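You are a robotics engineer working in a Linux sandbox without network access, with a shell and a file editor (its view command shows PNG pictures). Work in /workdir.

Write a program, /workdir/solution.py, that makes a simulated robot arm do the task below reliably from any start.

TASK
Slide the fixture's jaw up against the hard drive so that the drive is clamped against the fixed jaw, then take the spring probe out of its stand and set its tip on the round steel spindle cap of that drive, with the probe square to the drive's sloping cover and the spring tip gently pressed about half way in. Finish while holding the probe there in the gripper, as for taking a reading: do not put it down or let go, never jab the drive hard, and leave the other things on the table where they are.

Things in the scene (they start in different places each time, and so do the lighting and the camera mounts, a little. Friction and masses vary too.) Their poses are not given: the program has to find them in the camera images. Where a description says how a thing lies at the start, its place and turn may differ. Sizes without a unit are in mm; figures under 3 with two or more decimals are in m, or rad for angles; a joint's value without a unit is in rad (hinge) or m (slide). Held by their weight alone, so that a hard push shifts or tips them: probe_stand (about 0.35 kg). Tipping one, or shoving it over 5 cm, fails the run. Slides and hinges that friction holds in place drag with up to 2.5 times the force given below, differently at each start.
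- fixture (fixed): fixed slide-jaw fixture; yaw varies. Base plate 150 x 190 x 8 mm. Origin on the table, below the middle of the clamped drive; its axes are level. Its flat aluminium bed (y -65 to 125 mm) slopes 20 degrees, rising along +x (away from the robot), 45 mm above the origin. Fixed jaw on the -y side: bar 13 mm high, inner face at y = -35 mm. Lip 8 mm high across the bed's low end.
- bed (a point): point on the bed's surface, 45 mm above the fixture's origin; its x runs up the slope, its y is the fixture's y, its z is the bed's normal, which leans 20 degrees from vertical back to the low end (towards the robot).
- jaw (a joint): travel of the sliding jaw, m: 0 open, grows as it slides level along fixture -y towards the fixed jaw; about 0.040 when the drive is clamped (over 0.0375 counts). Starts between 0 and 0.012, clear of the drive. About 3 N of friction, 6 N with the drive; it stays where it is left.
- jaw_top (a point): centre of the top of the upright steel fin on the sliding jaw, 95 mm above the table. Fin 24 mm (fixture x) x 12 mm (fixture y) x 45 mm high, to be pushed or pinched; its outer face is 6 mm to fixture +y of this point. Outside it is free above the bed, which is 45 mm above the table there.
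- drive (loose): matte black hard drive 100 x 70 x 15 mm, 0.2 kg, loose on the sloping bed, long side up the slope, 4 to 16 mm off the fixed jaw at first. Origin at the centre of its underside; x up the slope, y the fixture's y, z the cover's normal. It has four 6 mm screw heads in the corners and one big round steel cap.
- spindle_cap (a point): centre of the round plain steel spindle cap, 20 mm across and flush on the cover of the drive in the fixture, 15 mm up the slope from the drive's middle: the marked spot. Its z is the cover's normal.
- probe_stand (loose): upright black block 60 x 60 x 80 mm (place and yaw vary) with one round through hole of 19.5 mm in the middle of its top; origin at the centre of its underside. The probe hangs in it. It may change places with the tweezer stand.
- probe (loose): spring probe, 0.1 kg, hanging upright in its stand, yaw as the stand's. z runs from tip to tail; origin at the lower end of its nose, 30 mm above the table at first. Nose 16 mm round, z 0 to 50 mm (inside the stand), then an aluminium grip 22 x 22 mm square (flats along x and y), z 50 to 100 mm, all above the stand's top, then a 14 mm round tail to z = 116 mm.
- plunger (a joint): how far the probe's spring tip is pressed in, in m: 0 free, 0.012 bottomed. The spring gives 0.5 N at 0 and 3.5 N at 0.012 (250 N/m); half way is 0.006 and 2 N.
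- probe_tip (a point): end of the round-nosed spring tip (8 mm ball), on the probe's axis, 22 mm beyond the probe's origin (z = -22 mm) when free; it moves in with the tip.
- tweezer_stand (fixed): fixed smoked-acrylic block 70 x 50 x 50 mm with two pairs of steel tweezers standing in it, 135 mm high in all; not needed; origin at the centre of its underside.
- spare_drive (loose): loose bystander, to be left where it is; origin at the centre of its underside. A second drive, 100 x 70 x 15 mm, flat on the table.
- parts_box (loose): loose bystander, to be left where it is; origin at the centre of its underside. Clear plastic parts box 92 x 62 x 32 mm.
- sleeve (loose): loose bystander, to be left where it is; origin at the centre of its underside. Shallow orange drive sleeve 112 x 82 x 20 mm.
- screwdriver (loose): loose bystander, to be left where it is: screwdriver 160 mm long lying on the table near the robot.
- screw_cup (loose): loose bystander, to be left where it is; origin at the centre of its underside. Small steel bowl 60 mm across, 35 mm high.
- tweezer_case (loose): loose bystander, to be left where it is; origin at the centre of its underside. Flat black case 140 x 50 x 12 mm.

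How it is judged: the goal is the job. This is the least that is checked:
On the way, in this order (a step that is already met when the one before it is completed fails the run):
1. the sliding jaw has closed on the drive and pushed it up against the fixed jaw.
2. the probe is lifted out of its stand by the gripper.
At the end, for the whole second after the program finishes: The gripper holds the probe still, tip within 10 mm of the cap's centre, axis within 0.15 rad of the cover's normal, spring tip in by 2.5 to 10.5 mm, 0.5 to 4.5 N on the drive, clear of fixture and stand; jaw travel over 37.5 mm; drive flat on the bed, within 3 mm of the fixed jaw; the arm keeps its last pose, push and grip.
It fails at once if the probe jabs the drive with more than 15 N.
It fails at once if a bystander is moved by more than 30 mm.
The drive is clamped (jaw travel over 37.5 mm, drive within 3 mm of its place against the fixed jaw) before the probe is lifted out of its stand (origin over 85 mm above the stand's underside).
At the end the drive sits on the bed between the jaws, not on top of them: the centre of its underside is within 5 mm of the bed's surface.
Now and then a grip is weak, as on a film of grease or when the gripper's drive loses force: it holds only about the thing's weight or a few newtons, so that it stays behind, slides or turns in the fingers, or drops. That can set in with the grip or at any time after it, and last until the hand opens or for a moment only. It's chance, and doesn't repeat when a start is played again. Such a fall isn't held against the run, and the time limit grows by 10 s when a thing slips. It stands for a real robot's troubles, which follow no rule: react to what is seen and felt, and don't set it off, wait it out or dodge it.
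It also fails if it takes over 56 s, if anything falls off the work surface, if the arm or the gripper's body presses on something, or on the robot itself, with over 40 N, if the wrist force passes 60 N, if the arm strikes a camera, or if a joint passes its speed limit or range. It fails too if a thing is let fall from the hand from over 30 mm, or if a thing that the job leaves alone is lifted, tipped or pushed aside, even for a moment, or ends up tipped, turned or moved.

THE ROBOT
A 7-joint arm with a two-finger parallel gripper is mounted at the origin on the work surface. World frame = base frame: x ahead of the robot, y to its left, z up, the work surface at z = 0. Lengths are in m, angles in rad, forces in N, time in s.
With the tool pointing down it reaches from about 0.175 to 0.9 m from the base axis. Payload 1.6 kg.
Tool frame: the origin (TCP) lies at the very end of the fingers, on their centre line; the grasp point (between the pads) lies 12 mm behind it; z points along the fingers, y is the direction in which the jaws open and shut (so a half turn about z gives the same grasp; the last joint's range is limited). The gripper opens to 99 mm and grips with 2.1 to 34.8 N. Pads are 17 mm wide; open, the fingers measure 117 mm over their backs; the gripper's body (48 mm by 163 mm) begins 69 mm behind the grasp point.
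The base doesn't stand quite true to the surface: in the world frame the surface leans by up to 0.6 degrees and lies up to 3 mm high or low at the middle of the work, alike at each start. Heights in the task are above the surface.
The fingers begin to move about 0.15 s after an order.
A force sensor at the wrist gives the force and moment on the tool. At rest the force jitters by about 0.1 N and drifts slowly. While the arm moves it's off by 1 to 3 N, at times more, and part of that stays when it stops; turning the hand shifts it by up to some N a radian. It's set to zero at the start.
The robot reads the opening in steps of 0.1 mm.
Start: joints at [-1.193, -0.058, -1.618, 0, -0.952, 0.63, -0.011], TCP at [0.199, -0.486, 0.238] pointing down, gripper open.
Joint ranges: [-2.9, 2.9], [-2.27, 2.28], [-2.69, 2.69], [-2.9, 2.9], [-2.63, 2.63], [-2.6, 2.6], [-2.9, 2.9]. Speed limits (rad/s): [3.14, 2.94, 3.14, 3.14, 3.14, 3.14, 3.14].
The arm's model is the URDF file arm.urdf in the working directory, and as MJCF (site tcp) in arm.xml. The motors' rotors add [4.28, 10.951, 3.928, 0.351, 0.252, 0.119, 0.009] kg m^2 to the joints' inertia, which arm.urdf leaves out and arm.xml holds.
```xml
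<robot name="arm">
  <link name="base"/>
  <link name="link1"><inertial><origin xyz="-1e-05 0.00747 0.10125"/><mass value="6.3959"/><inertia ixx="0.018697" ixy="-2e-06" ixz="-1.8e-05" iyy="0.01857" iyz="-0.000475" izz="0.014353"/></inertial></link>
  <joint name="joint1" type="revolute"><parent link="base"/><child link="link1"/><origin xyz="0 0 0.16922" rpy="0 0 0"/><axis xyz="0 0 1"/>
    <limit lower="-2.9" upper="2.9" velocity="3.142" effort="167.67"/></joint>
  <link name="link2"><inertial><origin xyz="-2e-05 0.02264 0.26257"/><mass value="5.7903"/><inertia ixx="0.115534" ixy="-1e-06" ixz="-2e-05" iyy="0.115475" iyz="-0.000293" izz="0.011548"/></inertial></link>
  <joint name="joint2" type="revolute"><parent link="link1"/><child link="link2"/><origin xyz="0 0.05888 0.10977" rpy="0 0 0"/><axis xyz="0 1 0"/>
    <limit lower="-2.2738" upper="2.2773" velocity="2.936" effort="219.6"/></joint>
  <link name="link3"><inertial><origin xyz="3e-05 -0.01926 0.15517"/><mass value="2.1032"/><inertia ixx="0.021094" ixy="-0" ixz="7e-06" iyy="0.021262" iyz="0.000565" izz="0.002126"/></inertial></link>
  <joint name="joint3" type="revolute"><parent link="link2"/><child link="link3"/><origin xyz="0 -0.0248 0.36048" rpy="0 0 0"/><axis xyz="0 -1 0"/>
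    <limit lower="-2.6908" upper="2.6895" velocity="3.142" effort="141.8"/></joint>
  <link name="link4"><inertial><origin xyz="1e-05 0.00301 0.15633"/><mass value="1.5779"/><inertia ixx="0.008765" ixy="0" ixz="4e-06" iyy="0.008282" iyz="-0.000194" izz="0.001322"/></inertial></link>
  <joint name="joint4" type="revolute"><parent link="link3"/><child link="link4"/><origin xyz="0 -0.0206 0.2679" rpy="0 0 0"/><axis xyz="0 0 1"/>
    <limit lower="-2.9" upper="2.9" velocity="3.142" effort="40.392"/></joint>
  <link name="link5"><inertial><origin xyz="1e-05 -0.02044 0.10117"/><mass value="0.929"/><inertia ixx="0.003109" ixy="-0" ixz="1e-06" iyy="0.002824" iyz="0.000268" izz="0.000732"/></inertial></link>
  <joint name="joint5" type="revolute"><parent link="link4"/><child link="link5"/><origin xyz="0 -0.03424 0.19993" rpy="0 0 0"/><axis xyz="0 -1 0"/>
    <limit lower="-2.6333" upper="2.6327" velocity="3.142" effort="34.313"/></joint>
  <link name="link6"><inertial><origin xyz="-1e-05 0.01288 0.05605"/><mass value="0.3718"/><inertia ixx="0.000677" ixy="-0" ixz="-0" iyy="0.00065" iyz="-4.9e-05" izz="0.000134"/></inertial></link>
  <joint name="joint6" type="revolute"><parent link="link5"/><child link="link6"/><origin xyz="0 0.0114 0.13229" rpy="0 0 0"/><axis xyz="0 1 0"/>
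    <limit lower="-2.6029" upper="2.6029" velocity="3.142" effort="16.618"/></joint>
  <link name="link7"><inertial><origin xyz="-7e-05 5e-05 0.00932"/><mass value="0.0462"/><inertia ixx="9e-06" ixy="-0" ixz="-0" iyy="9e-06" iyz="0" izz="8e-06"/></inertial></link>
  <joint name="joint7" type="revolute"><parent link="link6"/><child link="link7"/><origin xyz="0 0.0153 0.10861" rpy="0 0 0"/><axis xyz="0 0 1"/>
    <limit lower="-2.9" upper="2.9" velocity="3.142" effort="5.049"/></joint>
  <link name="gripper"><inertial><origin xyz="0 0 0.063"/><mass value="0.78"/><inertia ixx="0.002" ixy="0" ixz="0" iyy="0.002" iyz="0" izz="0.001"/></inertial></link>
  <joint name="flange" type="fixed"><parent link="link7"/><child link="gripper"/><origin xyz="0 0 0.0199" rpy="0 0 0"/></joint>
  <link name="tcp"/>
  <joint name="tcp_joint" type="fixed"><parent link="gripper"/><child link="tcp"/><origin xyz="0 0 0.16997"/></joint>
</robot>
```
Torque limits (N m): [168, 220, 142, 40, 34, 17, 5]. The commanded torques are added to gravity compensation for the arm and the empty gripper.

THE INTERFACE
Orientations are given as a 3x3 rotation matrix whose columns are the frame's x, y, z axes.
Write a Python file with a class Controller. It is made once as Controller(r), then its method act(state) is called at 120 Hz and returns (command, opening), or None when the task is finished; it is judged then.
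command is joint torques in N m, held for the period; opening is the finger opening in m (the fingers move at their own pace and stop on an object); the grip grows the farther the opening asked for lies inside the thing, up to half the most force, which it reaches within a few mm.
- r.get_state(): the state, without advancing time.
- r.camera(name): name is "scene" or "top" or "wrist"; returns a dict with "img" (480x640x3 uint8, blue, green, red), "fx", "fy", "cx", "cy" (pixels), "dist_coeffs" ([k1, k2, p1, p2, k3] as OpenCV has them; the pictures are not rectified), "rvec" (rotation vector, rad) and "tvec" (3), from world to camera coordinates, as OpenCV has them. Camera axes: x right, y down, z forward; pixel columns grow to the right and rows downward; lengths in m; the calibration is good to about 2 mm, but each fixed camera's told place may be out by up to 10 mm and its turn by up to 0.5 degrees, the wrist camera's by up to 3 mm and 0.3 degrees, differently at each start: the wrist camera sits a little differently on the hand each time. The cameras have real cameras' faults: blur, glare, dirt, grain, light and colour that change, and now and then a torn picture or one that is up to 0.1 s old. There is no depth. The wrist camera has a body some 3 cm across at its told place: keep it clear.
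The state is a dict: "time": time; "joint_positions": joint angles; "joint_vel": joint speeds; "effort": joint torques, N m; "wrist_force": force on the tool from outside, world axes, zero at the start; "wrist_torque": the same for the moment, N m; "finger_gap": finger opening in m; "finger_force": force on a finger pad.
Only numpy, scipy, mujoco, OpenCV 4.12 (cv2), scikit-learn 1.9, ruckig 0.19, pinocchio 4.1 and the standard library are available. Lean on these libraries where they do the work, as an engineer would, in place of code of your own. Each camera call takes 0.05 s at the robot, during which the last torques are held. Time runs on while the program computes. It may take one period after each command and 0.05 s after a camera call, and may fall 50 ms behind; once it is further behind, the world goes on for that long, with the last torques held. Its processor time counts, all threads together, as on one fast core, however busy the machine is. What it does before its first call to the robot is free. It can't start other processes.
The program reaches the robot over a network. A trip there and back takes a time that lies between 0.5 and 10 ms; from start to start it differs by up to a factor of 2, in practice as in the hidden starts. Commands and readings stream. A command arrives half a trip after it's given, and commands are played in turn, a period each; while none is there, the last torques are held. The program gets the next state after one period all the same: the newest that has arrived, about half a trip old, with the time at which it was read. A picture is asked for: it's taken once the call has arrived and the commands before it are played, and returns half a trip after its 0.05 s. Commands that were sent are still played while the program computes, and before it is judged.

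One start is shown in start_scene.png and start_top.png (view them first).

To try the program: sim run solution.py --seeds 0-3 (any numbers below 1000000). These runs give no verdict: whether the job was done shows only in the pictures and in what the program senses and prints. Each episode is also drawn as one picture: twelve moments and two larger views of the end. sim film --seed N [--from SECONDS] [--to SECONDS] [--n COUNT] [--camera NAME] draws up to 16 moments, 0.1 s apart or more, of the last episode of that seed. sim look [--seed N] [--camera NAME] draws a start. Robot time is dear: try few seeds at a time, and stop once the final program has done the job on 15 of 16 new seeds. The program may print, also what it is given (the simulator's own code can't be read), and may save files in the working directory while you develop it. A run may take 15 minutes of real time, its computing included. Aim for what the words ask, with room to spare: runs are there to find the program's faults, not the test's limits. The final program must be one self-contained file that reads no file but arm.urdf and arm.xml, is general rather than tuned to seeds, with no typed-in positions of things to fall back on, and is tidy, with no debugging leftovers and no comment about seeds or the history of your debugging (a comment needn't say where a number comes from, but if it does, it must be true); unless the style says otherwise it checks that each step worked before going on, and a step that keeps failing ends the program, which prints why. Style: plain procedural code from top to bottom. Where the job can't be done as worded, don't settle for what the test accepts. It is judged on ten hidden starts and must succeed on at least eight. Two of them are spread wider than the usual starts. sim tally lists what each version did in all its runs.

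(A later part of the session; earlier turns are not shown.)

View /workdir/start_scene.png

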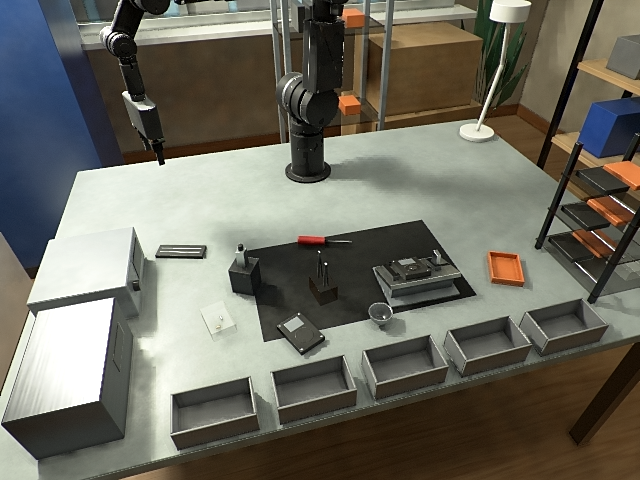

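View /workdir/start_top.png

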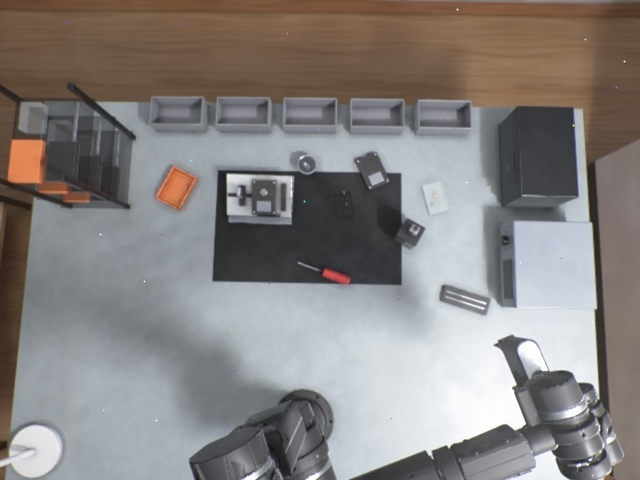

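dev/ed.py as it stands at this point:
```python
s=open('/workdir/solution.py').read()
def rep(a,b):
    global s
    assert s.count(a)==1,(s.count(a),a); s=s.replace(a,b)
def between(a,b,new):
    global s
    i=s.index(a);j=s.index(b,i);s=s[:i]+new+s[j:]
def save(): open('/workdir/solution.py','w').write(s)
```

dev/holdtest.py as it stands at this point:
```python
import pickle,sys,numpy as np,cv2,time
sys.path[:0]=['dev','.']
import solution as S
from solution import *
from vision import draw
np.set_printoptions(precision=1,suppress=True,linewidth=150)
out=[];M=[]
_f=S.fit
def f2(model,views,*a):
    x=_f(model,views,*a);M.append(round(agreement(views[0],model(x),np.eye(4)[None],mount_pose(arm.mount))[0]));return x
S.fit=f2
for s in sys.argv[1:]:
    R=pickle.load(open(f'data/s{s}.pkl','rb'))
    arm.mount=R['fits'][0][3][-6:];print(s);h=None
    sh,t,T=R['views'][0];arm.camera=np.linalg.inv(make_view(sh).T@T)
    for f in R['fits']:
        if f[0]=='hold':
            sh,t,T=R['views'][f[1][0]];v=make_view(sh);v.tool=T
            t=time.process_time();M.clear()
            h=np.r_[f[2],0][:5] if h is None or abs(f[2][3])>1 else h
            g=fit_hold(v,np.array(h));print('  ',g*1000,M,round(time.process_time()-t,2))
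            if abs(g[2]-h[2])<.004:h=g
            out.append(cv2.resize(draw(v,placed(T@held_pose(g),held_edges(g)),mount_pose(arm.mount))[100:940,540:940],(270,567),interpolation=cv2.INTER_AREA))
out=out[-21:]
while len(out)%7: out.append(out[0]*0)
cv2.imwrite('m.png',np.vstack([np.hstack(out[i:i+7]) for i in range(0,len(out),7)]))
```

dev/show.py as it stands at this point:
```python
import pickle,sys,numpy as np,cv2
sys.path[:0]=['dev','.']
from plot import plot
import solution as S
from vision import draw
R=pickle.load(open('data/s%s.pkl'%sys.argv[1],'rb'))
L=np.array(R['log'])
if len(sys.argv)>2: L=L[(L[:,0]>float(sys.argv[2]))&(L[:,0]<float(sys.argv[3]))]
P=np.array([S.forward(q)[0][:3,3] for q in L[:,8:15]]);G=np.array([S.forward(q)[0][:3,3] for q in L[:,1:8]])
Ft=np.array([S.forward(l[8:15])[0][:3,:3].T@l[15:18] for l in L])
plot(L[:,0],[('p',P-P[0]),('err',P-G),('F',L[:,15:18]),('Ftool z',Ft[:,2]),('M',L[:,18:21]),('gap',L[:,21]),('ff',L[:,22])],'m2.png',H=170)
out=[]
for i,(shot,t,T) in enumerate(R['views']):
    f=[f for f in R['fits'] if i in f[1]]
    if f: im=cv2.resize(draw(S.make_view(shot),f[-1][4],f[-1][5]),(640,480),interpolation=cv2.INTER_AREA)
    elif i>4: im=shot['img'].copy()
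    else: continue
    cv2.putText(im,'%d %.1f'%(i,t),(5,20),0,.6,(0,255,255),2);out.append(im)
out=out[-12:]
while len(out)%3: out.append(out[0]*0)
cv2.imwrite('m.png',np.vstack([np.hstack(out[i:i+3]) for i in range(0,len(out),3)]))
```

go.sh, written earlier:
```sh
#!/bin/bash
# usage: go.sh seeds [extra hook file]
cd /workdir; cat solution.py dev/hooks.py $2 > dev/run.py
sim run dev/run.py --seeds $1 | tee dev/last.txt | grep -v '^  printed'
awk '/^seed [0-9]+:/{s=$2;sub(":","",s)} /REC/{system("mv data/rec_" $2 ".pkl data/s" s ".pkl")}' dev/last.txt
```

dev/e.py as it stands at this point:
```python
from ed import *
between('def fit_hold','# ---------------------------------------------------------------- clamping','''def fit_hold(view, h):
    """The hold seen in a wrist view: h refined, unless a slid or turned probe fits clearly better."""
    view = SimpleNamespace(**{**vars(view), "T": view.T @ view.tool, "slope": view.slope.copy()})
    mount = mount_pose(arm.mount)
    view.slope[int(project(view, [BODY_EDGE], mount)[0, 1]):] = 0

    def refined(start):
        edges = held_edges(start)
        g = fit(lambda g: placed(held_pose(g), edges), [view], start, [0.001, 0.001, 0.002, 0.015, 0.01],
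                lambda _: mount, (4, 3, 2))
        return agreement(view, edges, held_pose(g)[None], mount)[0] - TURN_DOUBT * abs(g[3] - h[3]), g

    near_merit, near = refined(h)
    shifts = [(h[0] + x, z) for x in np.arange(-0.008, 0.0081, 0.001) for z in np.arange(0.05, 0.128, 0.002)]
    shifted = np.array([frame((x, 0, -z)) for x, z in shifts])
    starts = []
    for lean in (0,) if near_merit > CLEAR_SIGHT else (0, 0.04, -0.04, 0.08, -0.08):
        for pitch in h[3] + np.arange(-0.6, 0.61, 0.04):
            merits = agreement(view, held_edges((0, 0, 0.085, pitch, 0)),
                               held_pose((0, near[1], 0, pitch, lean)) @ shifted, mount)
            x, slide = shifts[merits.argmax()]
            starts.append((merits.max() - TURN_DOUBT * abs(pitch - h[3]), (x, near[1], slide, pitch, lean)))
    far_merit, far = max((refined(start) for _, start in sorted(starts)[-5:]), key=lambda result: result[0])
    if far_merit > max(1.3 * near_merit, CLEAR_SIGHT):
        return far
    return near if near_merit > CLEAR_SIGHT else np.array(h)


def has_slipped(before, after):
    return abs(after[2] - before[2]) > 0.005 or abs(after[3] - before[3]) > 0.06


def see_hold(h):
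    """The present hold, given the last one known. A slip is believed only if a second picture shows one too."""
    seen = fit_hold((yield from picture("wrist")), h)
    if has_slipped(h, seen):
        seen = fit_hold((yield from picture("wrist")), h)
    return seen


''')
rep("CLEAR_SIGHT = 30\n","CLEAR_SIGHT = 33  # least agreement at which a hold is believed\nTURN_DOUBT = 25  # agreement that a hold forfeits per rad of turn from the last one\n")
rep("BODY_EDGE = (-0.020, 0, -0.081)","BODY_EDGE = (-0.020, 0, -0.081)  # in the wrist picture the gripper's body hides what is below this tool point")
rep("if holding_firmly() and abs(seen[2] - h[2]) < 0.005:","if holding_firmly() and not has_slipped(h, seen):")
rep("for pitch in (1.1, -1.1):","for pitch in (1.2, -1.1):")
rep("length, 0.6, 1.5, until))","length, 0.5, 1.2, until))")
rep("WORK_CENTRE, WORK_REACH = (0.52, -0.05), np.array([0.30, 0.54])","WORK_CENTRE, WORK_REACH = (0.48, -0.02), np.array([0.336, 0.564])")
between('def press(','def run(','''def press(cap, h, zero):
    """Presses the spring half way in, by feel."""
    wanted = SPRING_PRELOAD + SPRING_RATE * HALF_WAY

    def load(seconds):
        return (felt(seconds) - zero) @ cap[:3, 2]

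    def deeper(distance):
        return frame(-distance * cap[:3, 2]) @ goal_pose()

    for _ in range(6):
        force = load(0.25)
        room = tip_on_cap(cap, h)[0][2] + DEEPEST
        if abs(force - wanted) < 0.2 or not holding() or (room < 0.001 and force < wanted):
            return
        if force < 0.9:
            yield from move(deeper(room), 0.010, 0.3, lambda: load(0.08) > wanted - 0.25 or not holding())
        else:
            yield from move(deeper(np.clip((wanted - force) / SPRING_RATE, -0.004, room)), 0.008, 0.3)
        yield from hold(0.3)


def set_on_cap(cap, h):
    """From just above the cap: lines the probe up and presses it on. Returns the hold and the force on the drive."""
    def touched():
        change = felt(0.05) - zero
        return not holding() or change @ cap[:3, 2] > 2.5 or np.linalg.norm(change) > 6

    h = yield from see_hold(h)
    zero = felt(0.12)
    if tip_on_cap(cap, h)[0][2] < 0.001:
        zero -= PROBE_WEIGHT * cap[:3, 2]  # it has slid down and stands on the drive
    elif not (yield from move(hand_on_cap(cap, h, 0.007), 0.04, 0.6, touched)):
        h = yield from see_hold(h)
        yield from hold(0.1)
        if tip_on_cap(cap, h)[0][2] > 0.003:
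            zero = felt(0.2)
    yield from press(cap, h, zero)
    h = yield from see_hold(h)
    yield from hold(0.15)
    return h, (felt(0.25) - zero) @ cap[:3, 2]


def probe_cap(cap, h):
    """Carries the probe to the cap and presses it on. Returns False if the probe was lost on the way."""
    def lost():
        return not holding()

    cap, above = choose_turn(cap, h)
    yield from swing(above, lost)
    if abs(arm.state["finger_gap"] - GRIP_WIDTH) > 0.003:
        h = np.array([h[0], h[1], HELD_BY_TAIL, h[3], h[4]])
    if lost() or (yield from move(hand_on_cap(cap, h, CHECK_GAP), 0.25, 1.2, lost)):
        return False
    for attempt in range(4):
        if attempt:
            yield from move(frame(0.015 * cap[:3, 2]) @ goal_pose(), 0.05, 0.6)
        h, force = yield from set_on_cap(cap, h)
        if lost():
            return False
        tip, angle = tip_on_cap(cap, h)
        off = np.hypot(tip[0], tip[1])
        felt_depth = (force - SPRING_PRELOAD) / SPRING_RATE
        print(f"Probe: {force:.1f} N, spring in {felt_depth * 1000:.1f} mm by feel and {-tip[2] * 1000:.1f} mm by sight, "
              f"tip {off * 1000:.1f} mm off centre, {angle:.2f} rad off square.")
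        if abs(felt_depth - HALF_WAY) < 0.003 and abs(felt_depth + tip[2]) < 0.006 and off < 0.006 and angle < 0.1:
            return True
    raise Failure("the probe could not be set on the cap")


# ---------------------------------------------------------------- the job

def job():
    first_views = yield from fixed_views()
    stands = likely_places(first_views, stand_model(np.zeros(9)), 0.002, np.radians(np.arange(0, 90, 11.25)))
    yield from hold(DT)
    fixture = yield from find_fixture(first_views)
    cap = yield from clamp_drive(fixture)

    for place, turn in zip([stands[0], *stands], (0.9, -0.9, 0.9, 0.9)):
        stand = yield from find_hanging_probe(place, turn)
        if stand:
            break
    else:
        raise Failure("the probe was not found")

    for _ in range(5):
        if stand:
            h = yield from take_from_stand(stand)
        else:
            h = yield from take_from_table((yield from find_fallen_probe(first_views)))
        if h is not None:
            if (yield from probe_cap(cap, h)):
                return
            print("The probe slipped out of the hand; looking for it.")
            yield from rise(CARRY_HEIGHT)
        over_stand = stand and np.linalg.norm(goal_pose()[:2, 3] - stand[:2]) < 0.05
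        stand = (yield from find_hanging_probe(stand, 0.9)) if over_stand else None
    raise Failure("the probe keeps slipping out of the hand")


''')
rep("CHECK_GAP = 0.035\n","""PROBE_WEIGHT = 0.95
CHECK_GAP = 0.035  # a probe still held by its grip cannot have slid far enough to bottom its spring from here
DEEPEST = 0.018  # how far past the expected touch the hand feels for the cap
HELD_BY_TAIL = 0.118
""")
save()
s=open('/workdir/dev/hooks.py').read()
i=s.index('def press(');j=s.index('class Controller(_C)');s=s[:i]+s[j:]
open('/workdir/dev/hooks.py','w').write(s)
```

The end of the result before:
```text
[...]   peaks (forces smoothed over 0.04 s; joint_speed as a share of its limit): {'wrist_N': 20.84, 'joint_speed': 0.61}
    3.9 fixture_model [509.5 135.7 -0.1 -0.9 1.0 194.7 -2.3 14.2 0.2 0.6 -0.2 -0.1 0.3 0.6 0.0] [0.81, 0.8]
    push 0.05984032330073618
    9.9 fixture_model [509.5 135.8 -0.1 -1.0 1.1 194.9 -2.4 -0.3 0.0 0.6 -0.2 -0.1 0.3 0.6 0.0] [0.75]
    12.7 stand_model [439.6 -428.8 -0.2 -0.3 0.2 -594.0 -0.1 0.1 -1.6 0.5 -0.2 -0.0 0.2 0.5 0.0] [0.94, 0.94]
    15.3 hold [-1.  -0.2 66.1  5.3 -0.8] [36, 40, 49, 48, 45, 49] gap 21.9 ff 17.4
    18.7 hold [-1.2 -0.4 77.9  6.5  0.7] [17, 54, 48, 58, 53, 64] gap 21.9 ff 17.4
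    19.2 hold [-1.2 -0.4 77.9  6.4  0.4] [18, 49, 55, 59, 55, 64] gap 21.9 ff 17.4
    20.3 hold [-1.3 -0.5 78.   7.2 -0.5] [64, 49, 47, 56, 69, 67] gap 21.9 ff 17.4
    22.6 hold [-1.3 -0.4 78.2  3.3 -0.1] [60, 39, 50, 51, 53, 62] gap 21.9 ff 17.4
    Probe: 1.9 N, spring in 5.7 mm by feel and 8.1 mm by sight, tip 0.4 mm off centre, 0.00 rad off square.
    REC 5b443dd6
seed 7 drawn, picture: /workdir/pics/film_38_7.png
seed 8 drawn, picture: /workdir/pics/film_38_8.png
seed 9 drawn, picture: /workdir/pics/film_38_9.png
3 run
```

```bash
cd /workdir; cat > dev/e.py <<'E'
from ed import *
rep('''    def refined(start):''','''    def doubt(g):
        return HOLD_DOUBT @ abs(np.subtract(g, h))

    def refined(start):''')
rep("[0] - TURN_DOUBT * abs(g[3] - h[3]), g","[0] - doubt(g), g")
rep('''            starts.append((merits.max() - TURN_DOUBT * abs(pitch - h[3]), (x, near[1], slide, pitch, lean)))''','''            start = (x, near[1], slide, pitch, lean)
            starts.append((merits.max() - doubt(start), start))''')
rep("TURN_DOUBT = 25  # agreement that a hold forfeits per rad of turn from the last one","HOLD_DOUBT = np.array([1800, 0, 0, 25, 0])  # agreement a hold forfeits per unit of change: slides are likeliest")
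rep("abs(after[2] - before[2]) > 0.005","abs(after[2] - before[2]) > 0.006")
rep("abs(felt_depth + tip[2]) < 0.006","abs(felt_depth + tip[2]) < 0.007")
save()
E
python3 dev/e.py; python3 dev/holdtest.py 8 4 9
(cat dev/loosen.py; echo "DELAY,SPAN=1.45,0.45") > dev/x.py; sed -i 's/0.0228/0.0235/' dev/x.py;  dev/go.sh 10-12 dev/x.py
```

```text
8
   [-0.6  0.3 67.  -3.6  2.6] [38, 38, 33, 51, 47, 44] 0.11
   [-0.9  0.3 67.2 -9.   4.5] [43, 42, 35, 47, 47, 49] 0.11
   [ -1.    0.2  67.3 -11.4   5. ] [44, 36, 35, 50, 48, 51] 0.11
   [ -1.1   0.2  67.3 -12.    5.7] [44, 39, 40, 45, 52, 45] 0.11
   [  0.2   0.2  74.3  -7.9 -10.3] [19, 35, 48, 56, 57, 61] 0.35
   [ 0.1  0.2 74.4 -8.6 -9.8] [20, 46, 53, 57, 58, 62] 0.34
   [ 0.2  0.2 74.3 -8.5 -8.9] [22, 49, 57, 45, 60, 64] 0.33
   [ 0.2  0.1 74.3 -7.7 -7.1] [25, 56, 51, 60, 59, 65] 0.33
4
   [-0.3 -0.2 67.2  0.3 -3. ] [61, 44, 62, 55, 56, 63] 0.11
   [  0.7  -0.7  98.5  29.7 -76.8] [8, 42, 38, 46, 51, 52] 0.32
   [  1.6  -0.   99.8  -2.6 -48.3] [5, 49, 58, 57, 64, 64] 0.32
   [  3.7   0.   93.1  28.2 -73.7] [10, 42, 57, 56, 66, 68] 0.34
   [ -0.3  -0.6 101.8 -45.  -41.6] [11, 45, 41, 46, 46, 57] 0.36
   [ -2.1  -1.  104.    0.7 -36.4] [13, 44, 44, 47, 47, 55] 0.36
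9
   [-1.  -0.2 66.1  5.3 -0.8] [36, 40, 49, 45, 48, 49] 0.12
   [-1.2 -0.4 77.9  6.5  0.7] [17, 51, 58, 54, 53, 64] 0.34
   [-1.2 -0.4 77.9  6.4  0.4] [18, 59, 52, 55, 55, 64] 0.35
   [-0.3 -0.3 76.5  1.5  0.1] [20, 53, 51, 52, 52, 59] 0.34
   [-0.3 -0.2 76.4 -2.4  0.6] [15, 49, 52, 57, 58, 56] 0.36
seed 10: ran (30.32 s, 1.93 s of it while the program computed)
  peaks (forces smoothed over 0.04 s; joint_speed as a share of its limit): {'wrist_N': 39.69, 'joint_speed': 0.61}
    3.7 fixture_model [504.0 -0.9 -1.8 -1.1 1.5 -243.0 -2.3 12.0 0.6 -2.4 1.2 0.9 -1.4 -1.5 -0.1] [0.81, 0.82]
    push 0.05974532889745257
    9.7 fixture_model [503.9 -0.9 -1.8 -1.1 1.6 -243.2 -2.4 -0.2 0.2 -2.4 1.2 0.9 -1.4 -1.5 -0.1] [0.82]
    12.4 stand_model [604.1 -325.6 -2.7 -0.0 -0.0 90.5 -0.0 0.1 5.0 -2.5 1.3 0.9 -1.5 -1.6 -0.1] [0.92, 0.92]
    15.1 hold [-0.7 -0.4 67.  -4.7  1.7] [48, 46, 56, 50, 52, 57] gap 21.9 ff 17.4
    18.1 hold [-0.7 -0.4 67.  -4.7  1.7] [6, 35, 31, 29, 44, 39] gap 13.9 ff 20.6
    24.2 hold [-0.7 -0.4 67.  -4.7  1.7] [0, 29, 33, 30, 33, 34] gap 13.8 ff 17.5
    Probe: -0.3 N, spring in -3.2 mm by feel and -36.7 mm by sight, tip 0.1 mm off centre, 0.00 rad off square.
    25.4 hold [  0.   -0.3 111.7  -2.6 -82.8] [1, 40, 44, 37, 45, 51] gap 13.6 ff 17.0
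    25.9 hold [  0.   -0.4 111.8  -2.3 -83.4] [3, 34, 37, 38, 40, 50] gap 13.6 ff 17.0
    26.8 hold [  0.   -0.5 111.8  -2.8 -82.7] [46, 30, 30, 28, 33, 37] gap 13.6 ff 17.0
    28.8 hold [ -0.   -0.5 111.9  -2.3 -80.4] [43, 31, 26, 29, 30, 36] gap 13.6 ff 17.1
    Probe: 2.2 N, spring in 6.6 mm by feel and 4.0 mm by sight, tip 0.4 mm off centre, 0.00 rad off square.
    REC 524dda34
seed 11: ran (39.32 s, 1.46 s of it while the program computed)
  peaks (forces smoothed over 0.04 s; joint_speed as a share of its limit): {'wrist_N': 21.18, 'joint_speed': 0.61}
    3.9 fixture_model [641.0 84.8 -1.2 -2.0 0.5 -329.6 -2.1 4.9 -2.0 0.6 1.9 0.9 -1.6 1.3 0.2] [0.73, 0.68]
    push 0.060458650433786454
    9.9 fixture_model [641.2 84.8 -1.0 -2.0 0.7 -329.6 -2.8 0.0 -3.9 0.6 1.9 0.9 -1.6 1.3 0.2] [0.75]
    12.8 stand_model [373.6 -447.8 -1.0 -0.5 -0.1 -1374.8 -0.1 0.3 -6.5 0.5 2.1 1.0 -1.7 1.3 0.2] [0.87, 0.92]
    15.4 hold [-0.6  0.4 66.6  1.3  3.4] [52, 51, 44, 46, 54, 52] gap 21.9 ff 17.4
    The probe slipped out of the hand; looking for it.
    25.5 lying_model [490.0 133.2 -1.1 2693.6 13.6 -12.8] [0.69, 0.71]
    30.2 hold [  -5.8    0.4   70.  1200.8   -3.8] [68, 63, 57, 62, 66, 69] gap 21.9 ff 17.3
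    34.3 hold [  -5.9    0.3   70.1 1198.1   -2.7] [58, 50, 51, 55, 54, 59] gap 21.9 ff 17.3
    35.5 hold [  -6.     0.3   70.1 1196.    -1.1] [57, 50, 52, 56, 54, 57] gap 21.9 ff 17.3
    37.8 hold [  -6.1    0.3   70.1 1192.3   -1.1] [58, 50, 50, 54, 59, 59] gap 21.9 ff 17.3
    Probe: 2.1 N, spring in 6.4 mm by feel and 7.4 mm by sight, tip 0.9 mm off centre, 0.01 rad off square.
    REC c7168e7c
seed 12: ran (23.99 s, 1.27 s of it while the program computed)
  peaks (forces smoothed over 0.04 s; joint_speed as a share of its limit): {'wrist_N': 22.64, 'joint_speed': 0.61}
    4.1 fixture_model [547.0 241.6 -0.3 -1.5 1.7 -225.7 -2.1 11.8 -0.7 -1.0 -0.4 -0.1 0.1 -0.6 -0.1] [0.85, 0.82]
    push 0.060004019321943214
    10.1 fixture_model [547.0 241.7 -0.1 -1.6 1.9 -225.7 -2.4 -0.4 -1.7 -1.0 -0.4 -0.1 0.1 -0.6 -0.1] [0.76]
    12.8 stand_model [412.0 -220.2 -0.1 0.2 0.4 -476.0 0.2 0.0 7.4 -1.0 -0.4 -0.1 0.1 -0.6 -0.1] [0.76, 0.89]
    15.5 hold [-0.6 -0.6 67.  -6.8  1.2] [48, 36, 47, 42, 47, 48] gap 21.9 ff 17.4
    18.7 hold [ -1.5  -0.9  90.3  -2.3 -74.3] [12, 41, 44, 54, 48, 60] gap 22.8 ff 16.5
    19.2 hold [ -1.5  -0.9  90.2  -2.2 -74.6] [16, 54, 49, 45, 48, 59] gap 22.8 ff 16.5
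    20.1 hold [ -1.6  -0.9  90.3  -0.3 -71.9] [54, 36, 33, 31, 33, 30] gap 22.8 ff 16.6
    22.4 hold [ -1.7  -0.9  90.4  -1.6 -70.8] [62, 32, 33, 35, 34, 37] gap 22.8 ff 16.5
    Probe: 1.8 N, spring in 5.3 mm by feel and 7.8 mm by sight, tip 0.4 mm off centre, 0.00 rad off square.
    REC d4ff62ea
seed 10 drawn, picture: /workdir/pics/film_41_10.png
seed 11 drawn, picture: /workdir/pics/film_41_11.png
seed 12 drawn, picture: /workdir/pics/film_41_12.png
3 run
```

```bash
cd /workdir; python3 dev/show.py 10 16 30
```

View /workdir/m.png

View /workdir/m2.png

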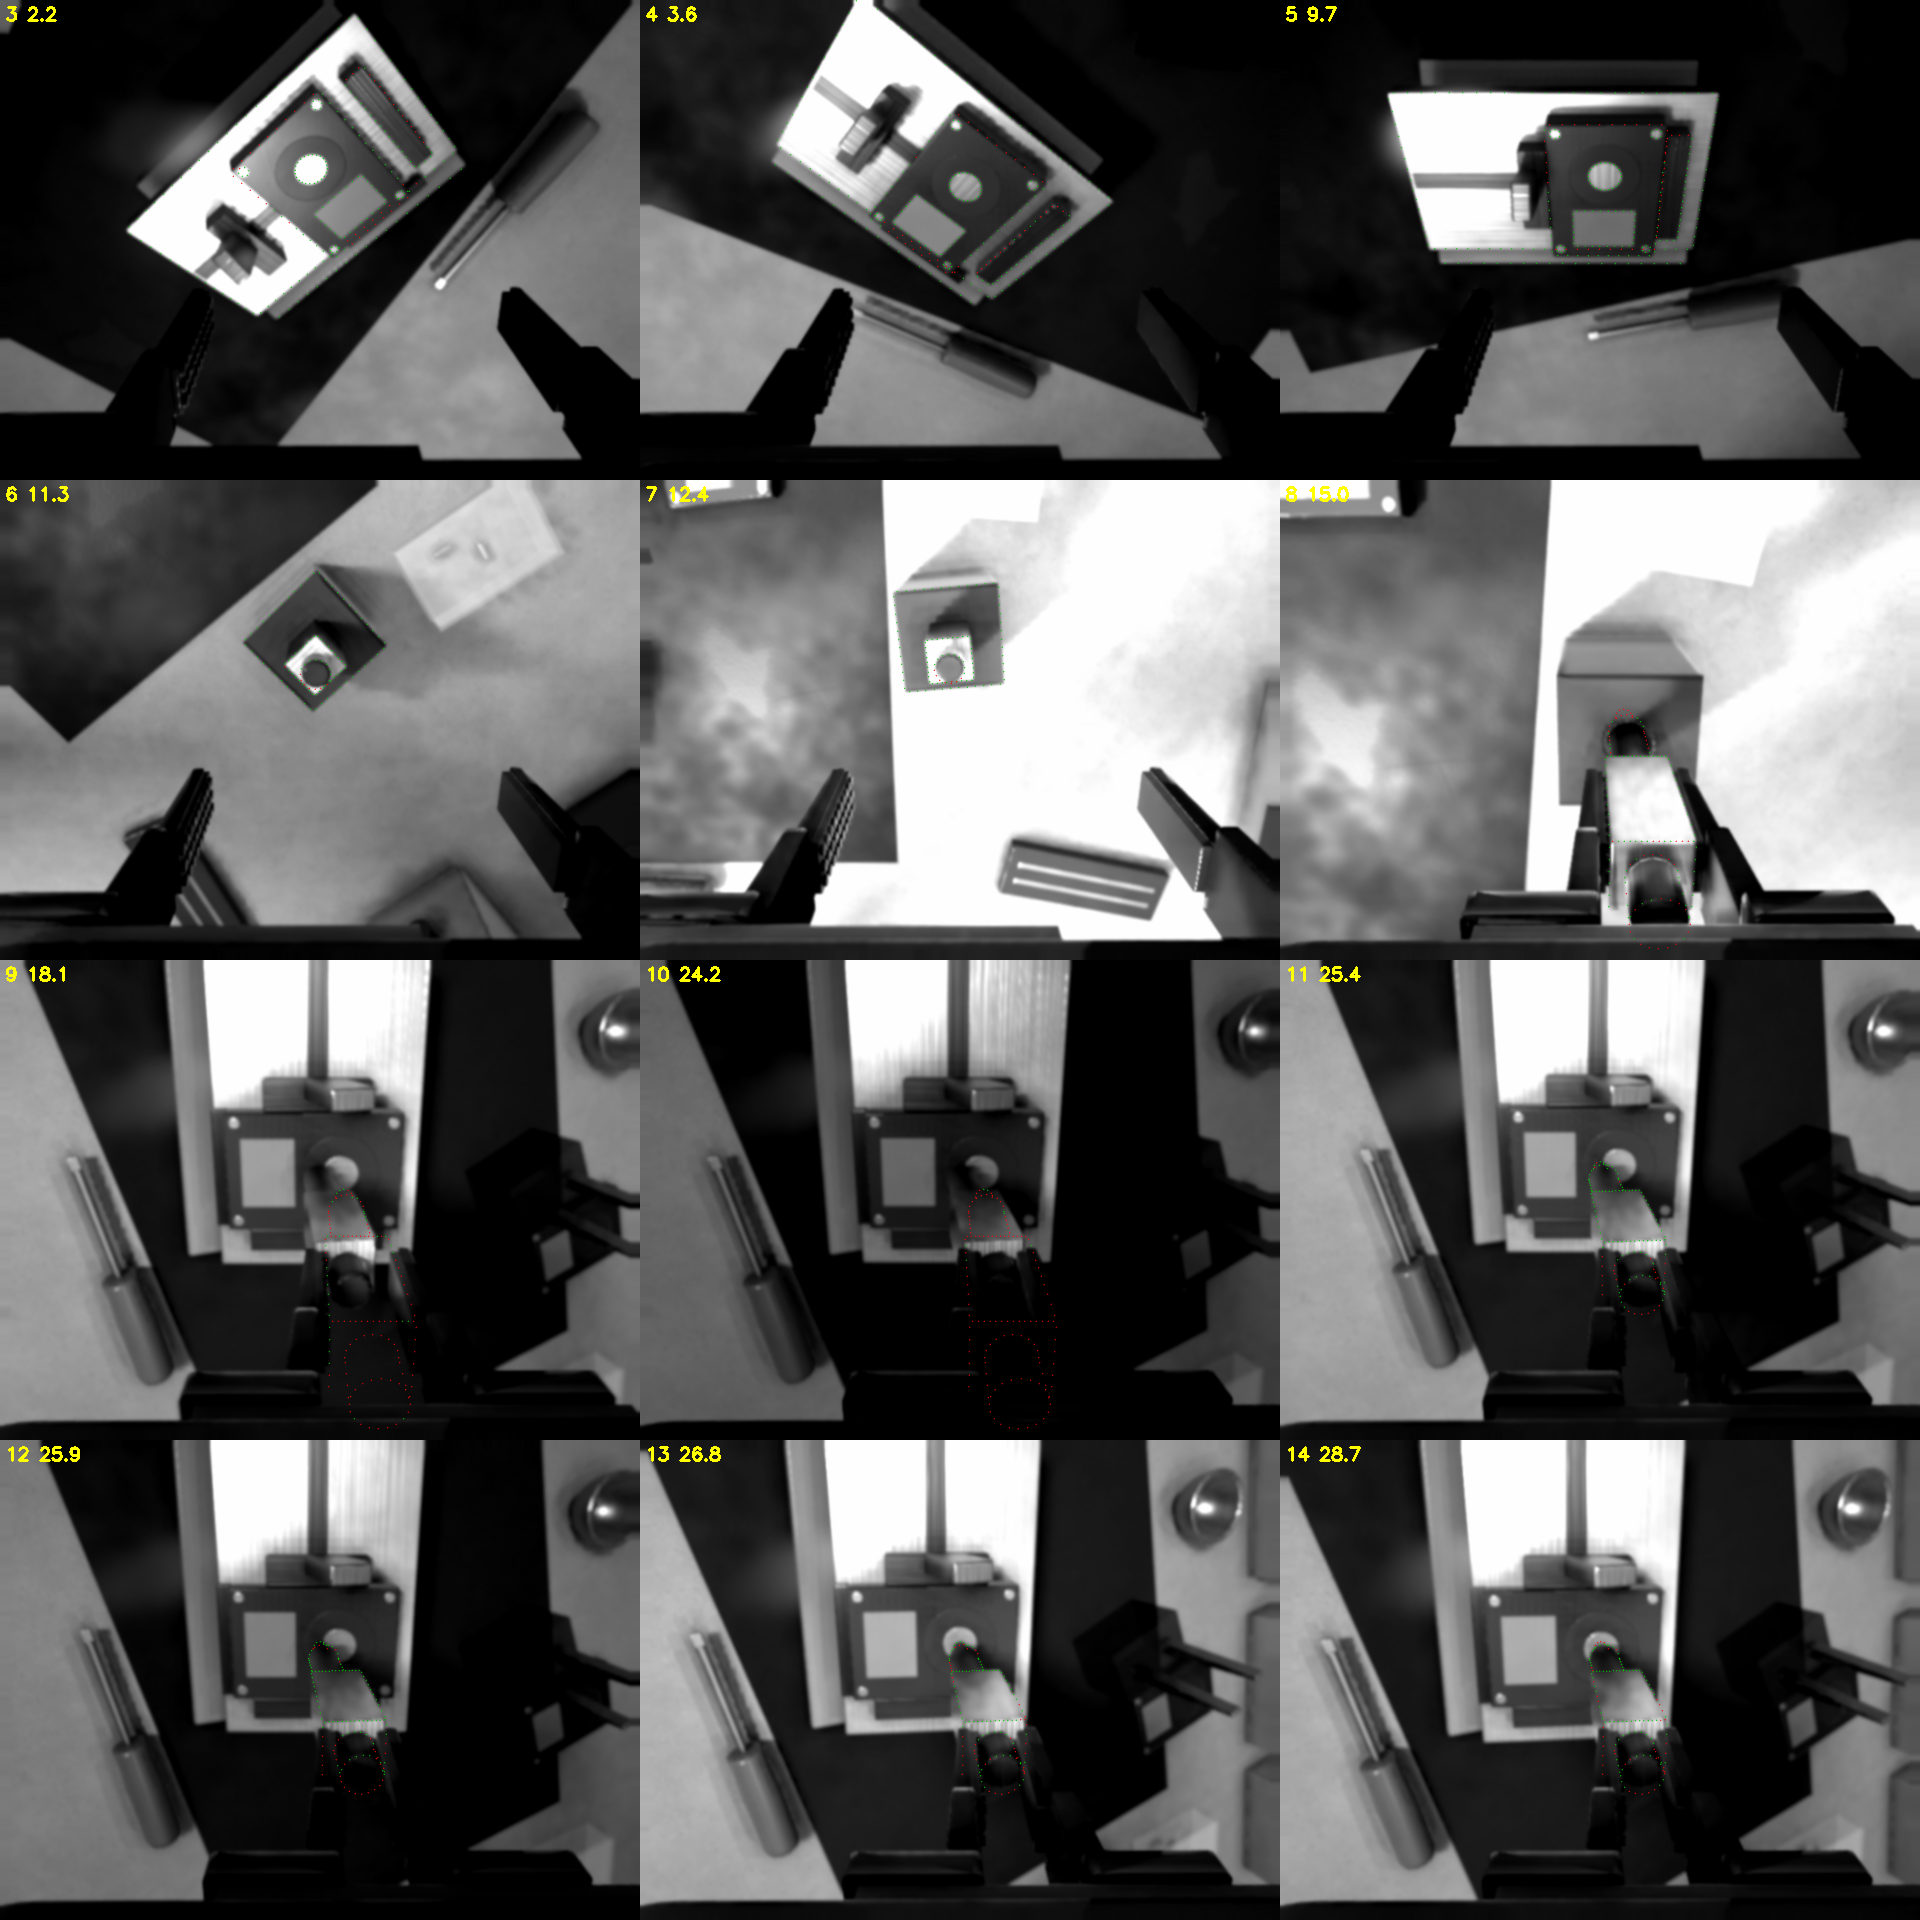

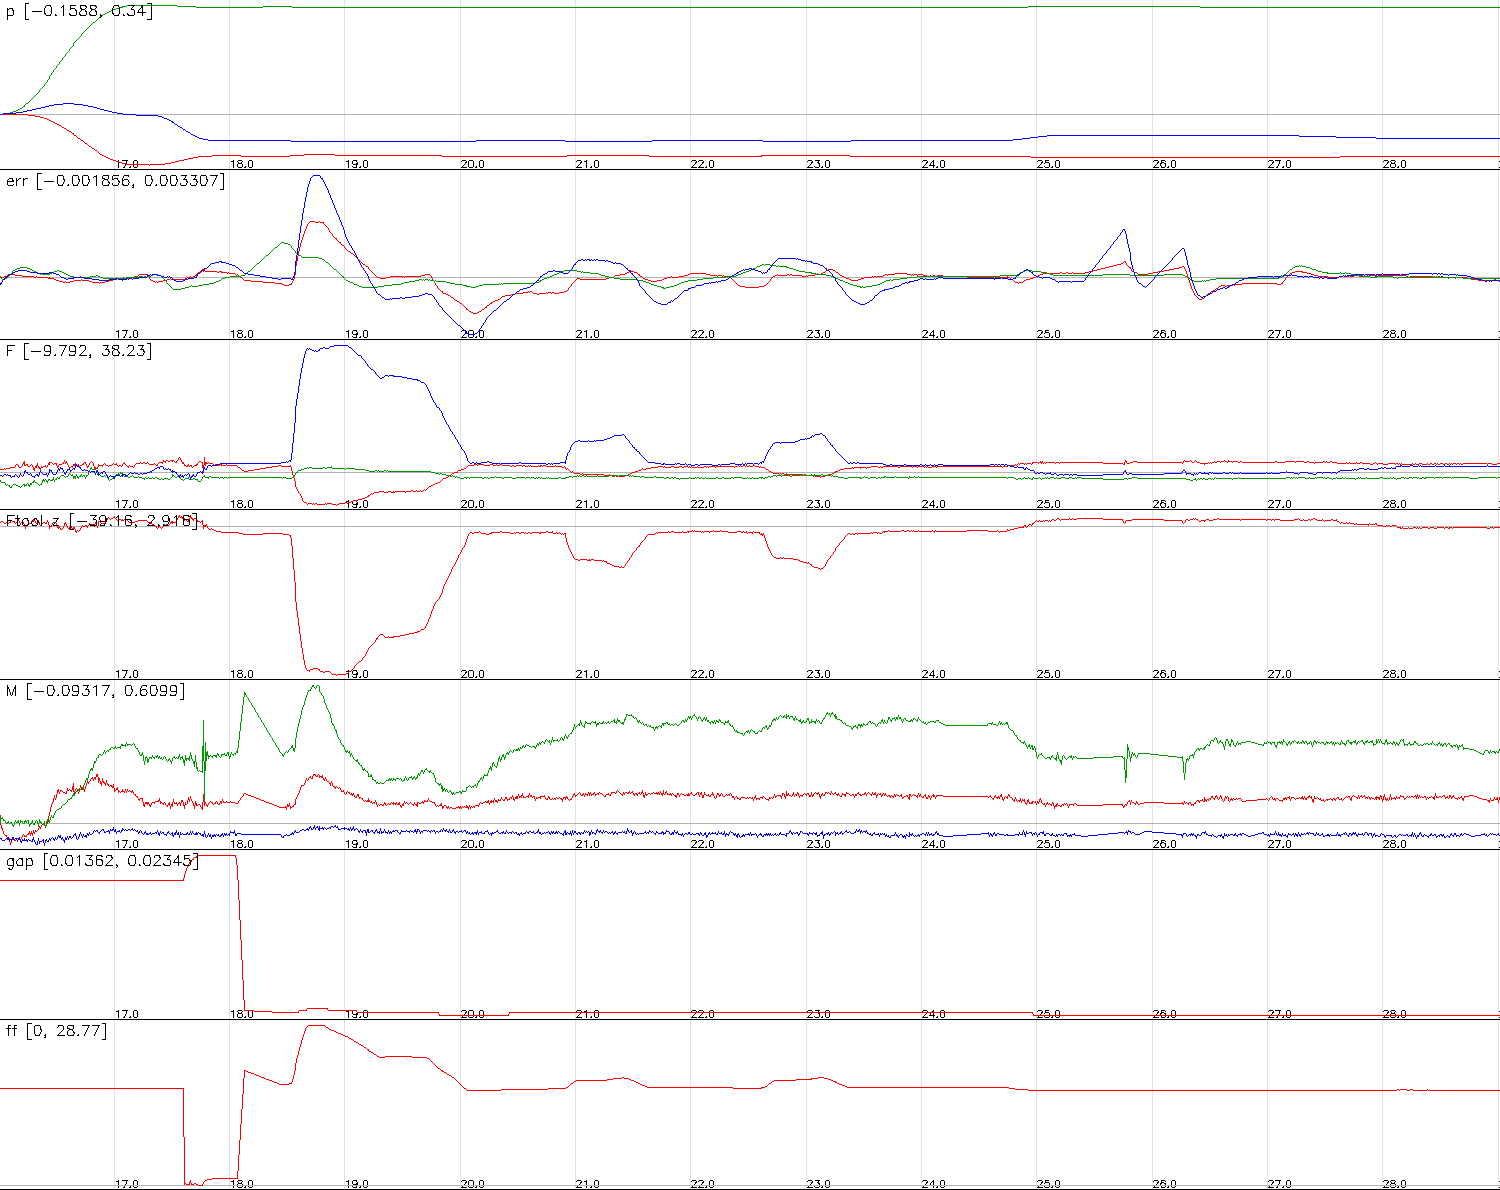

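```bash
cd /workdir; cat > dev/e.py <<'E'
from ed import *
rep('''    seen = fit_hold((yield from picture("wrist")), h)
    if has_slipped(h, seen):
        seen = fit_hold((yield from picture("wrist")), h)
    return seen
''','''    for _ in range(2):
        view = yield from picture("wrist")
        seen = fit_hold(view, felt_hold(h))
        if not has_slipped(h, seen):
            break
    return seen
''')
rep('''def has_slipped(''','''def felt_hold(h):
    """The hold h, slid to the tail if the fingers have shut further than the grip is wide."""
    by_tail = arm.state["finger_gap"] < GRIP_WIDTH - 0.003 and h[2] < 0.105
    return np.array([h[0], h[1], 0.115 if by_tail else h[2], h[3], h[4]])


def has_slipped(''')
between('def set_on_cap','        if lost():\n            return False\n        tip, angle','''def set_on_cap(cap, h, zero):
    """From above the cap: lines the probe up and presses it on. Returns the hold and the force on the drive.

    A probe that has slid down and stands on the drive already is pressed on without lifting it."""
    def touched():
        change = felt(0.05) - zero
        return not holding() or change @ cap[:3, 2] > 1.7 or np.linalg.norm(change) > 6

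    for gap in (0.007, None):
        before, h = h, (yield from see_hold(h))
        yield from hold(0.1)
        height, load = tip_on_cap(cap, h)[0][2], (felt(0.2) - zero) @ cap[:3, 2]
        if load > 1.5 or (has_slipped(before, h) and height < 0.003):
            break
        zero = felt(0.2)
        if gap is None or (yield from move(hand_on_cap(cap, h, gap), 0.035, 1.0, touched)):
            break
    yield from press(cap, h, zero)
    h = yield from see_hold(h)
    yield from hold(0.15)
    return h, (felt(0.25) - zero) @ cap[:3, 2]


def probe_cap(cap, h):
    """Carries the probe to the cap and presses it on. Returns False if the probe was lost on the way."""
    def lost():
        return not holding()

    cap, above = choose_turn(cap, h)
    yield from swing(above, lost)
    h = felt_hold(h)
    for attempt in range(4):
        if attempt:
            yield from move(frame(0.02 * cap[:3, 2]) @ goal_pose(), 0.06, 0.6)
        yield from hold(0.2)
        zero = felt(0.12)
        if not attempt and (lost() or (yield from move(hand_on_cap(cap, h, CHECK_GAP), 0.2, 1.0, lost))):
            return False
        h, force = yield from set_on_cap(cap, h, zero)
''')
rep("PROBE_WEIGHT = 0.95\n","");rep("HELD_BY_TAIL = 0.118\n","")
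rep("CHECK_GAP = 0.035  # a probe still held by its grip cannot have slid far enough to bottom its spring from here","CHECK_GAP = 0.044  # from here a probe that has slid down to its tail still does not bottom its spring")
# the two looks of set_on_cap read better written out
between('    for gap in (0.007, None):','    yield from press(cap, h, zero)','''    def standing(before):
        load = (felt(0.2) - zero) @ cap[:3, 2]
        return load > 1.5 or (has_slipped(before, h) and tip_on_cap(cap, h)[0][2] < 0.003)

    before, h = h, (yield from see_hold(h))
    yield from hold(0.08)
    if not standing(before):
        zero = felt(0.2)
        yield from move(hand_on_cap(cap, h, 0.007), 0.035, 1.0, touched)
        before, h = h, (yield from see_hold(h))
        yield from hold(0.1)
        if not standing(before) and (felt(0.2) - zero) @ cap[:3, 2] < 0.7:
            zero = felt(0.2)
''')
save()
E
python3 dev/e.py; dev/go.sh 10 dev/x.py; dev/go.sh 13-18
```

```text
seed 10: ran (38.81 s, 1.4 s of it while the program computed)
  peaks (forces smoothed over 0.04 s; joint_speed as a share of its limit): {'wrist_N': 21.25, 'joint_speed': 0.61}
    3.6 fixture_model [504.0 -0.9 -1.8 -1.4 1.4 -243.1 -2.3 12.0 0.3 -2.4 1.3 0.9 -1.3 -1.6 -0.1] [0.82, 0.82]
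    push 0.0597463219465042
    9.7 fixture_model [503.9 -1.0 -1.8 -1.3 1.5 -243.2 -2.4 -0.3 0.2 -2.4 1.3 0.9 -1.3 -1.6 -0.1] [0.82]
    12.4 stand_model [604.1 -325.7 -2.8 -0.2 -0.2 91.9 -0.0 0.2 5.8 -2.4 1.3 0.9 -1.3 -1.6 -0.1] [0.92, 0.91]
    15.1 hold [-0.6 -0.4 66.4  1.3  1.9] [58, 37, 48, 57, 55, 59] gap 21.9 ff 17.4
    The probe slipped out of the hand; looking for it.
    24.4 lying_model [365.9 91.7 -0.2 4094.0 34.3 2.4] [0.83, 0.72]
    29.8 hold [  -4.9   -0.2   70.1 1198.6   -0.2] [53, 56, 60, 59, 61, 64] gap 21.9 ff 17.4
    33.8 hold [  -4.8    0.1   70.2 1197.7    0.3] [46, 59, 60, 58, 63, 63] gap 21.9 ff 17.4
    35.4 hold [  -4.8    0.1   70.2 1197.3    0.9] [46, 63, 56, 60, 63, 63] gap 21.9 ff 17.4
    37.3 hold [  -4.8    0.1   70.4 1195.5    0.8] [49, 55, 50, 62, 63, 64] gap 21.9 ff 17.4
    Probe: 2.2 N, spring in 6.7 mm by feel and 3.7 mm by sight, tip 0.3 mm off centre, 0.00 rad off square.
    REC 524dda34
seed 10 drawn, picture: /workdir/pics/film_42_10.png
1 run
seed 13: ran (31.93 s, 1.01 s of it while the program computed)
  peaks (forces smoothed over 0.04 s; joint_speed as a share of its limit): {'wrist_N': 21.28, 'joint_speed': 0.61}
    3.9 fixture_model [532.6 141.2 0.3 -1.4 1.3 -167.0 -2.3 11.1 -0.9 0.9 -0.2 -0.1 0.2 1.2 0.2] [0.8, 0.81]
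    push 0.05998478197820195
    10.0 fixture_model [532.6 141.2 0.3 -1.4 1.5 -166.9 -2.5 -0.2 -0.6 0.9 -0.2 -0.1 0.2 1.2 0.2] [0.75]
    12.7 stand_model [379.0 -335.1 0.4 -0.5 0.1 -502.0 -0.1 0.3 8.2 0.9 -0.1 -0.1 0.1 1.2 0.2] [0.94, 0.95]
    15.3 hold [ -1.2  -0.1  69.8 -82.4  -1.8] [36, 50, 39, 45, 46, 52] gap 21.9 ff 17.4
    15.6 hold [ -1.1  -0.2  69.8 -82.7  -1.8] [37, 40, 44, 40, 46, 52] gap 21.9 ff 17.4
    The probe was not held firmly; letting go to grip it again.
    20.0 stand_model [378.9 -335.1 0.1 -0.4 0.0 -501.4 -0.2 0.3 7.4 0.8 -0.0 -0.1 0.1 1.2 0.2] [0.92, 0.95]
    22.7 hold [ -1.2  -0.2  69.7 -82.3  -0.5] [38, 39, 50, 47, 45, 51] gap 21.9 ff 17.4
    23.0 hold [-0.8 -0.1 66.8 -8.3  1.1] [38, 38, 47, 47, 46, 50] gap 21.9 ff 17.4
    26.5 hold [-1.1 -0.1 67.3 -8.6  4.4] [63, 40, 41, 49, 34, 64] gap 21.9 ff 17.4
    28.0 hold [ -1.3  -0.1  67.5 -10.    4. ] [62, 45, 52, 50, 55, 63] gap 21.9 ff 17.4
    30.4 hold [ -1.4  -0.2  67.6 -10.6   3.9] [67, 41, 58, 55, 58, 65] gap 21.9 ff 17.4
    Probe: 1.9 N, spring in 5.4 mm by feel and 8.6 mm by sight, tip 0.4 mm off centre, 0.00 rad off square.
    REC b7738de6
seed 14: ran (23.24 s, 0.71 s of it while the program computed)
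  peaks (forces smoothed over 0.04 s; joint_speed as a share of its limit): {'wrist_N': 20.61, 'joint_speed': 0.61}
    3.6 fixture_model [476.7 15.0 -0.4 -0.7 1.1 251.3 -2.4 12.7 -0.2 -0.2 1.1 0.4 -0.8 -0.2 -0.1] [0.85, 0.76]
    push 0.05976679717407275
    9.7 fixture_model [476.9 15.1 -0.3 -0.8 1.2 251.3 -2.6 -0.6 -2.0 -0.2 1.1 0.4 -0.8 -0.2 -0.1] [0.73]
    12.2 stand_model [446.2 -233.5 -0.5 0.1 0.4 178.2 0.1 -0.1 6.9 -0.2 1.1 0.5 -0.8 -0.3 -0.1] [0.75, 0.91]
    14.8 hold [-1.2 -0.6 68.1 -5.1  2. ] [35, 30, 39, 41, 48, 46] gap 21.9 ff 17.4
    17.9 hold [-1.5 -0.7 67.8 -2.9  0.9] [35, 26, 32, 41, 37, 44] gap 21.9 ff 17.4
    19.5 hold [-1.6 -0.8 67.8 -1.7 -0.3] [45, 34, 44, 42, 45, 48] gap 21.9 ff 17.4
    21.7 hold [-1.6 -0.8 67.8 -2.4 -0.7] [42, 35, 41, 43, 47, 47] gap 21.9 ff 17.4
    Probe: 2.1 N, spring in 6.3 mm by feel and 6.8 mm by sight, tip 0.3 mm off centre, 0.00 rad off square.
    REC af2e4c16
seed 15: ran (23.85 s, 0.68 s of it while the program computed)
  peaks (forces smoothed over 0.04 s; joint_speed as a share of its limit): {'wrist_N': 21.78, 'joint_speed': 0.61}
    4.0 fixture_model [658.0 109.0 0.1 -1.3 3.0 -316.9 -2.4 12.3 -1.1 -2.9 0.4 0.1 -0.9 -1.8 -0.0] [0.71, 0.8]
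    push 0.059732303912676976
    10.1 fixture_model [658.5 109.1 0.2 -1.4 3.4 -317.0 -3.1 -0.5 -3.2 -2.9 0.4 0.1 -0.9 -1.8 -0.0] [0.75]
    12.7 stand_model [628.4 -220.0 -0.9 -0.1 1.3 69.4 1.0 -0.0 7.2 -3.0 0.5 0.1 -1.0 -1.9 -0.1] [0.79, 0.89]
    15.4 hold [-0.4 -0.3 67.5 -8.3  0.4] [48, 33, 49, 41, 51, 51] gap 21.9 ff 17.4
    18.6 hold [-0.5 -0.3 67.  -7.9 -0.1] [47, 34, 36, 42, 50, 50] gap 21.9 ff 17.4
    20.2 hold [-0.5 -0.2 66.9 -7.7 -0.5] [55, 46, 37, 49, 57, 56] gap 21.9 ff 17.4
    22.3 hold [ -0.5  -0.2  66.9 -10.4  -1.6] [50, 49, 39, 53, 53, 56] gap 21.9 ff 17.4
    Probe: 2.1 N, spring in 6.3 mm by feel and 5.9 mm by sight, tip 0.3 mm off centre, 0.00 rad off square.
    REC 0998a102
seed 16: ran (23.7 s, 0.71 s of it while the program computed)
  peaks (forces smoothed over 0.04 s; joint_speed as a share of its limit): {'wrist_N': 20.78, 'joint_speed': 0.61}
    3.9 fixture_model [618.2 93.1 0.3 -1.8 3.1 -106.5 -2.2 14.2 0.2 -0.8 1.5 0.4 -1.5 0.1 0.2] [0.8, 0.77]
    push 0.05976081117370444
    9.9 fixture_model [618.2 93.1 0.2 -1.9 3.3 -106.4 -2.5 -0.5 -0.7 -0.8 1.5 0.4 -1.5 0.1 0.2] [0.81]
    12.4 stand_model [483.4 -270.5 -0.3 -0.1 -0.2 -414.9 -0.1 -0.0 4.1 -0.9 1.6 0.4 -1.6 0.1 0.2] [0.78, 0.77]
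    15.1 hold [ -0.7   0.1  67.2 -12.8   0. ] [51, 46, 51, 52, 53, 56] gap 21.9 ff 17.4
    18.4 hold [ -1.3   0.   67.5 -10.1   0.7] [52, 39, 44, 42, 62, 56] gap 21.9 ff 17.4
    19.9 hold [-1.6 -0.1 66.9 -3.7  0.5] [63, 43, 47, 61, 54, 64] gap 21.9 ff 17.4
    22.1 hold [-1.9 -0.2 67.  -5.3  1.2] [61, 44, 49, 58, 60, 62] gap 21.9 ff 17.4
    Probe: 2.1 N, spring in 6.4 mm by feel and 6.6 mm by sight, tip 0.3 mm off centre, 0.00 rad off square.
    REC 9f8f1216
seed 17: ran (24.25 s, 0.86 s of it while the program computed)
  peaks (forces smoothed over 0.04 s; joint_speed as a share of its limit): {'wrist_N': 21.08, 'joint_speed': 0.61}
    3.9 fixture_model [598.6 109.7 0.6 -1.3 1.1 -96.3 -2.0 8.9 2.4 -0.6 -1.3 -0.6 0.6 -0.1 0.0] [0.81, 0.75]
    push 0.0597983657020435
    9.9 fixture_model [598.7 109.7 0.8 -1.4 1.3 -96.2 -2.1 -0.2 1.9 -0.6 -1.3 -0.6 0.6 -0.1 0.0] [0.73]
    12.7 stand_model [561.2 -429.8 -0.4 -0.3 0.2 -503.5 0.1 0.2 4.0 -0.6 -1.2 -0.5 0.5 -0.1 0.0] [0.96, 0.96]
    15.3 hold [ 0.  0. 67.  0.  0.] [34, 39, 37, 43, 42, 43] gap 21.9 ff 17.4
    19.1 hold [ 0.5  0.2 67.9  7.9 -0. ] [60, 37, 43, 46, 57, 62] gap 21.9 ff 17.4
    20.7 hold [ 0.4  0.2 67.9 10.7 -0.1] [64, 39, 57, 61, 68, 68] gap 21.9 ff 17.4
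    22.7 hold [ 0.4  0.2 68.2 14.  -1.1] [67, 58, 55, 61, 67, 67] gap 21.9 ff 17.4
    Probe: 2.2 N, spring in 7.0 mm by feel and 5.5 mm by sight, tip 0.5 mm off centre, 0.01 rad off square.
    REC 36099c2a
seed 18: ran (23.85 s, 0.9 s of it while the program computed)
  peaks (forces smoothed over 0.04 s; joint_speed as a share of its limit): {'wrist_N': 22.2, 'joint_speed': 0.61}
    3.9 fixture_model [458.6 179.4 0.3 0.3 0.7 -294.2 -2.3 11.6 0.0 -0.1 1.6 0.4 -1.3 -0.1 0.0] [0.82, 0.81]
    push 0.060178981644038565
    10.0 fixture_model [458.7 179.4 0.2 0.3 0.8 -294.4 -2.5 -0.2 -1.5 -0.1 1.6 0.4 -1.3 -0.1 0.0] [0.72]
    12.6 stand_model [426.7 -214.7 -0.6 -0.5 0.5 -1079.6 0.0 0.5 -1.1 -0.1 1.7 0.5 -1.5 -0.1 0.0] [0.9, 0.89]
    15.2 hold [-0.2  0.1 64.6 -2.8 -3.4] [30, 41, 40, 38, 37, 39] gap 21.9 ff 17.4
    18.7 hold [-0.4 -0.2 65.1 -2.6  0.2] [57, 36, 37, 44, 57, 59] gap 21.9 ff 17.4
    20.3 hold [-0.7 -0.2 65.5 -2.8  1.5] [62, 47, 47, 57, 53, 62] gap 21.9 ff 17.4
    22.3 hold [-0.8 -0.2 65.8 -3.2  2.8] [60, 44, 41, 51, 53, 59] gap 21.9 ff 17.4
    Probe: 2.1 N, spring in 6.5 mm by feel and 5.4 mm by sight, tip 0.5 mm off centre, 0.00 rad off square.
    REC 9fb1e011
seed 13 drawn, picture: /workdir/pics/film_48_13.png
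seed 14 drawn, picture: /workdir/pics/film_48_14.png
seed 15 drawn, picture: /workdir/pics/film_48_15.png
seed 16 drawn, picture: /workdir/pics/film_48_16.png
seed 17 drawn, picture: /workdir/pics/film_48_17.png
seed 18 drawn, picture: /workdir/pics/film_48_18.png
6 run
```

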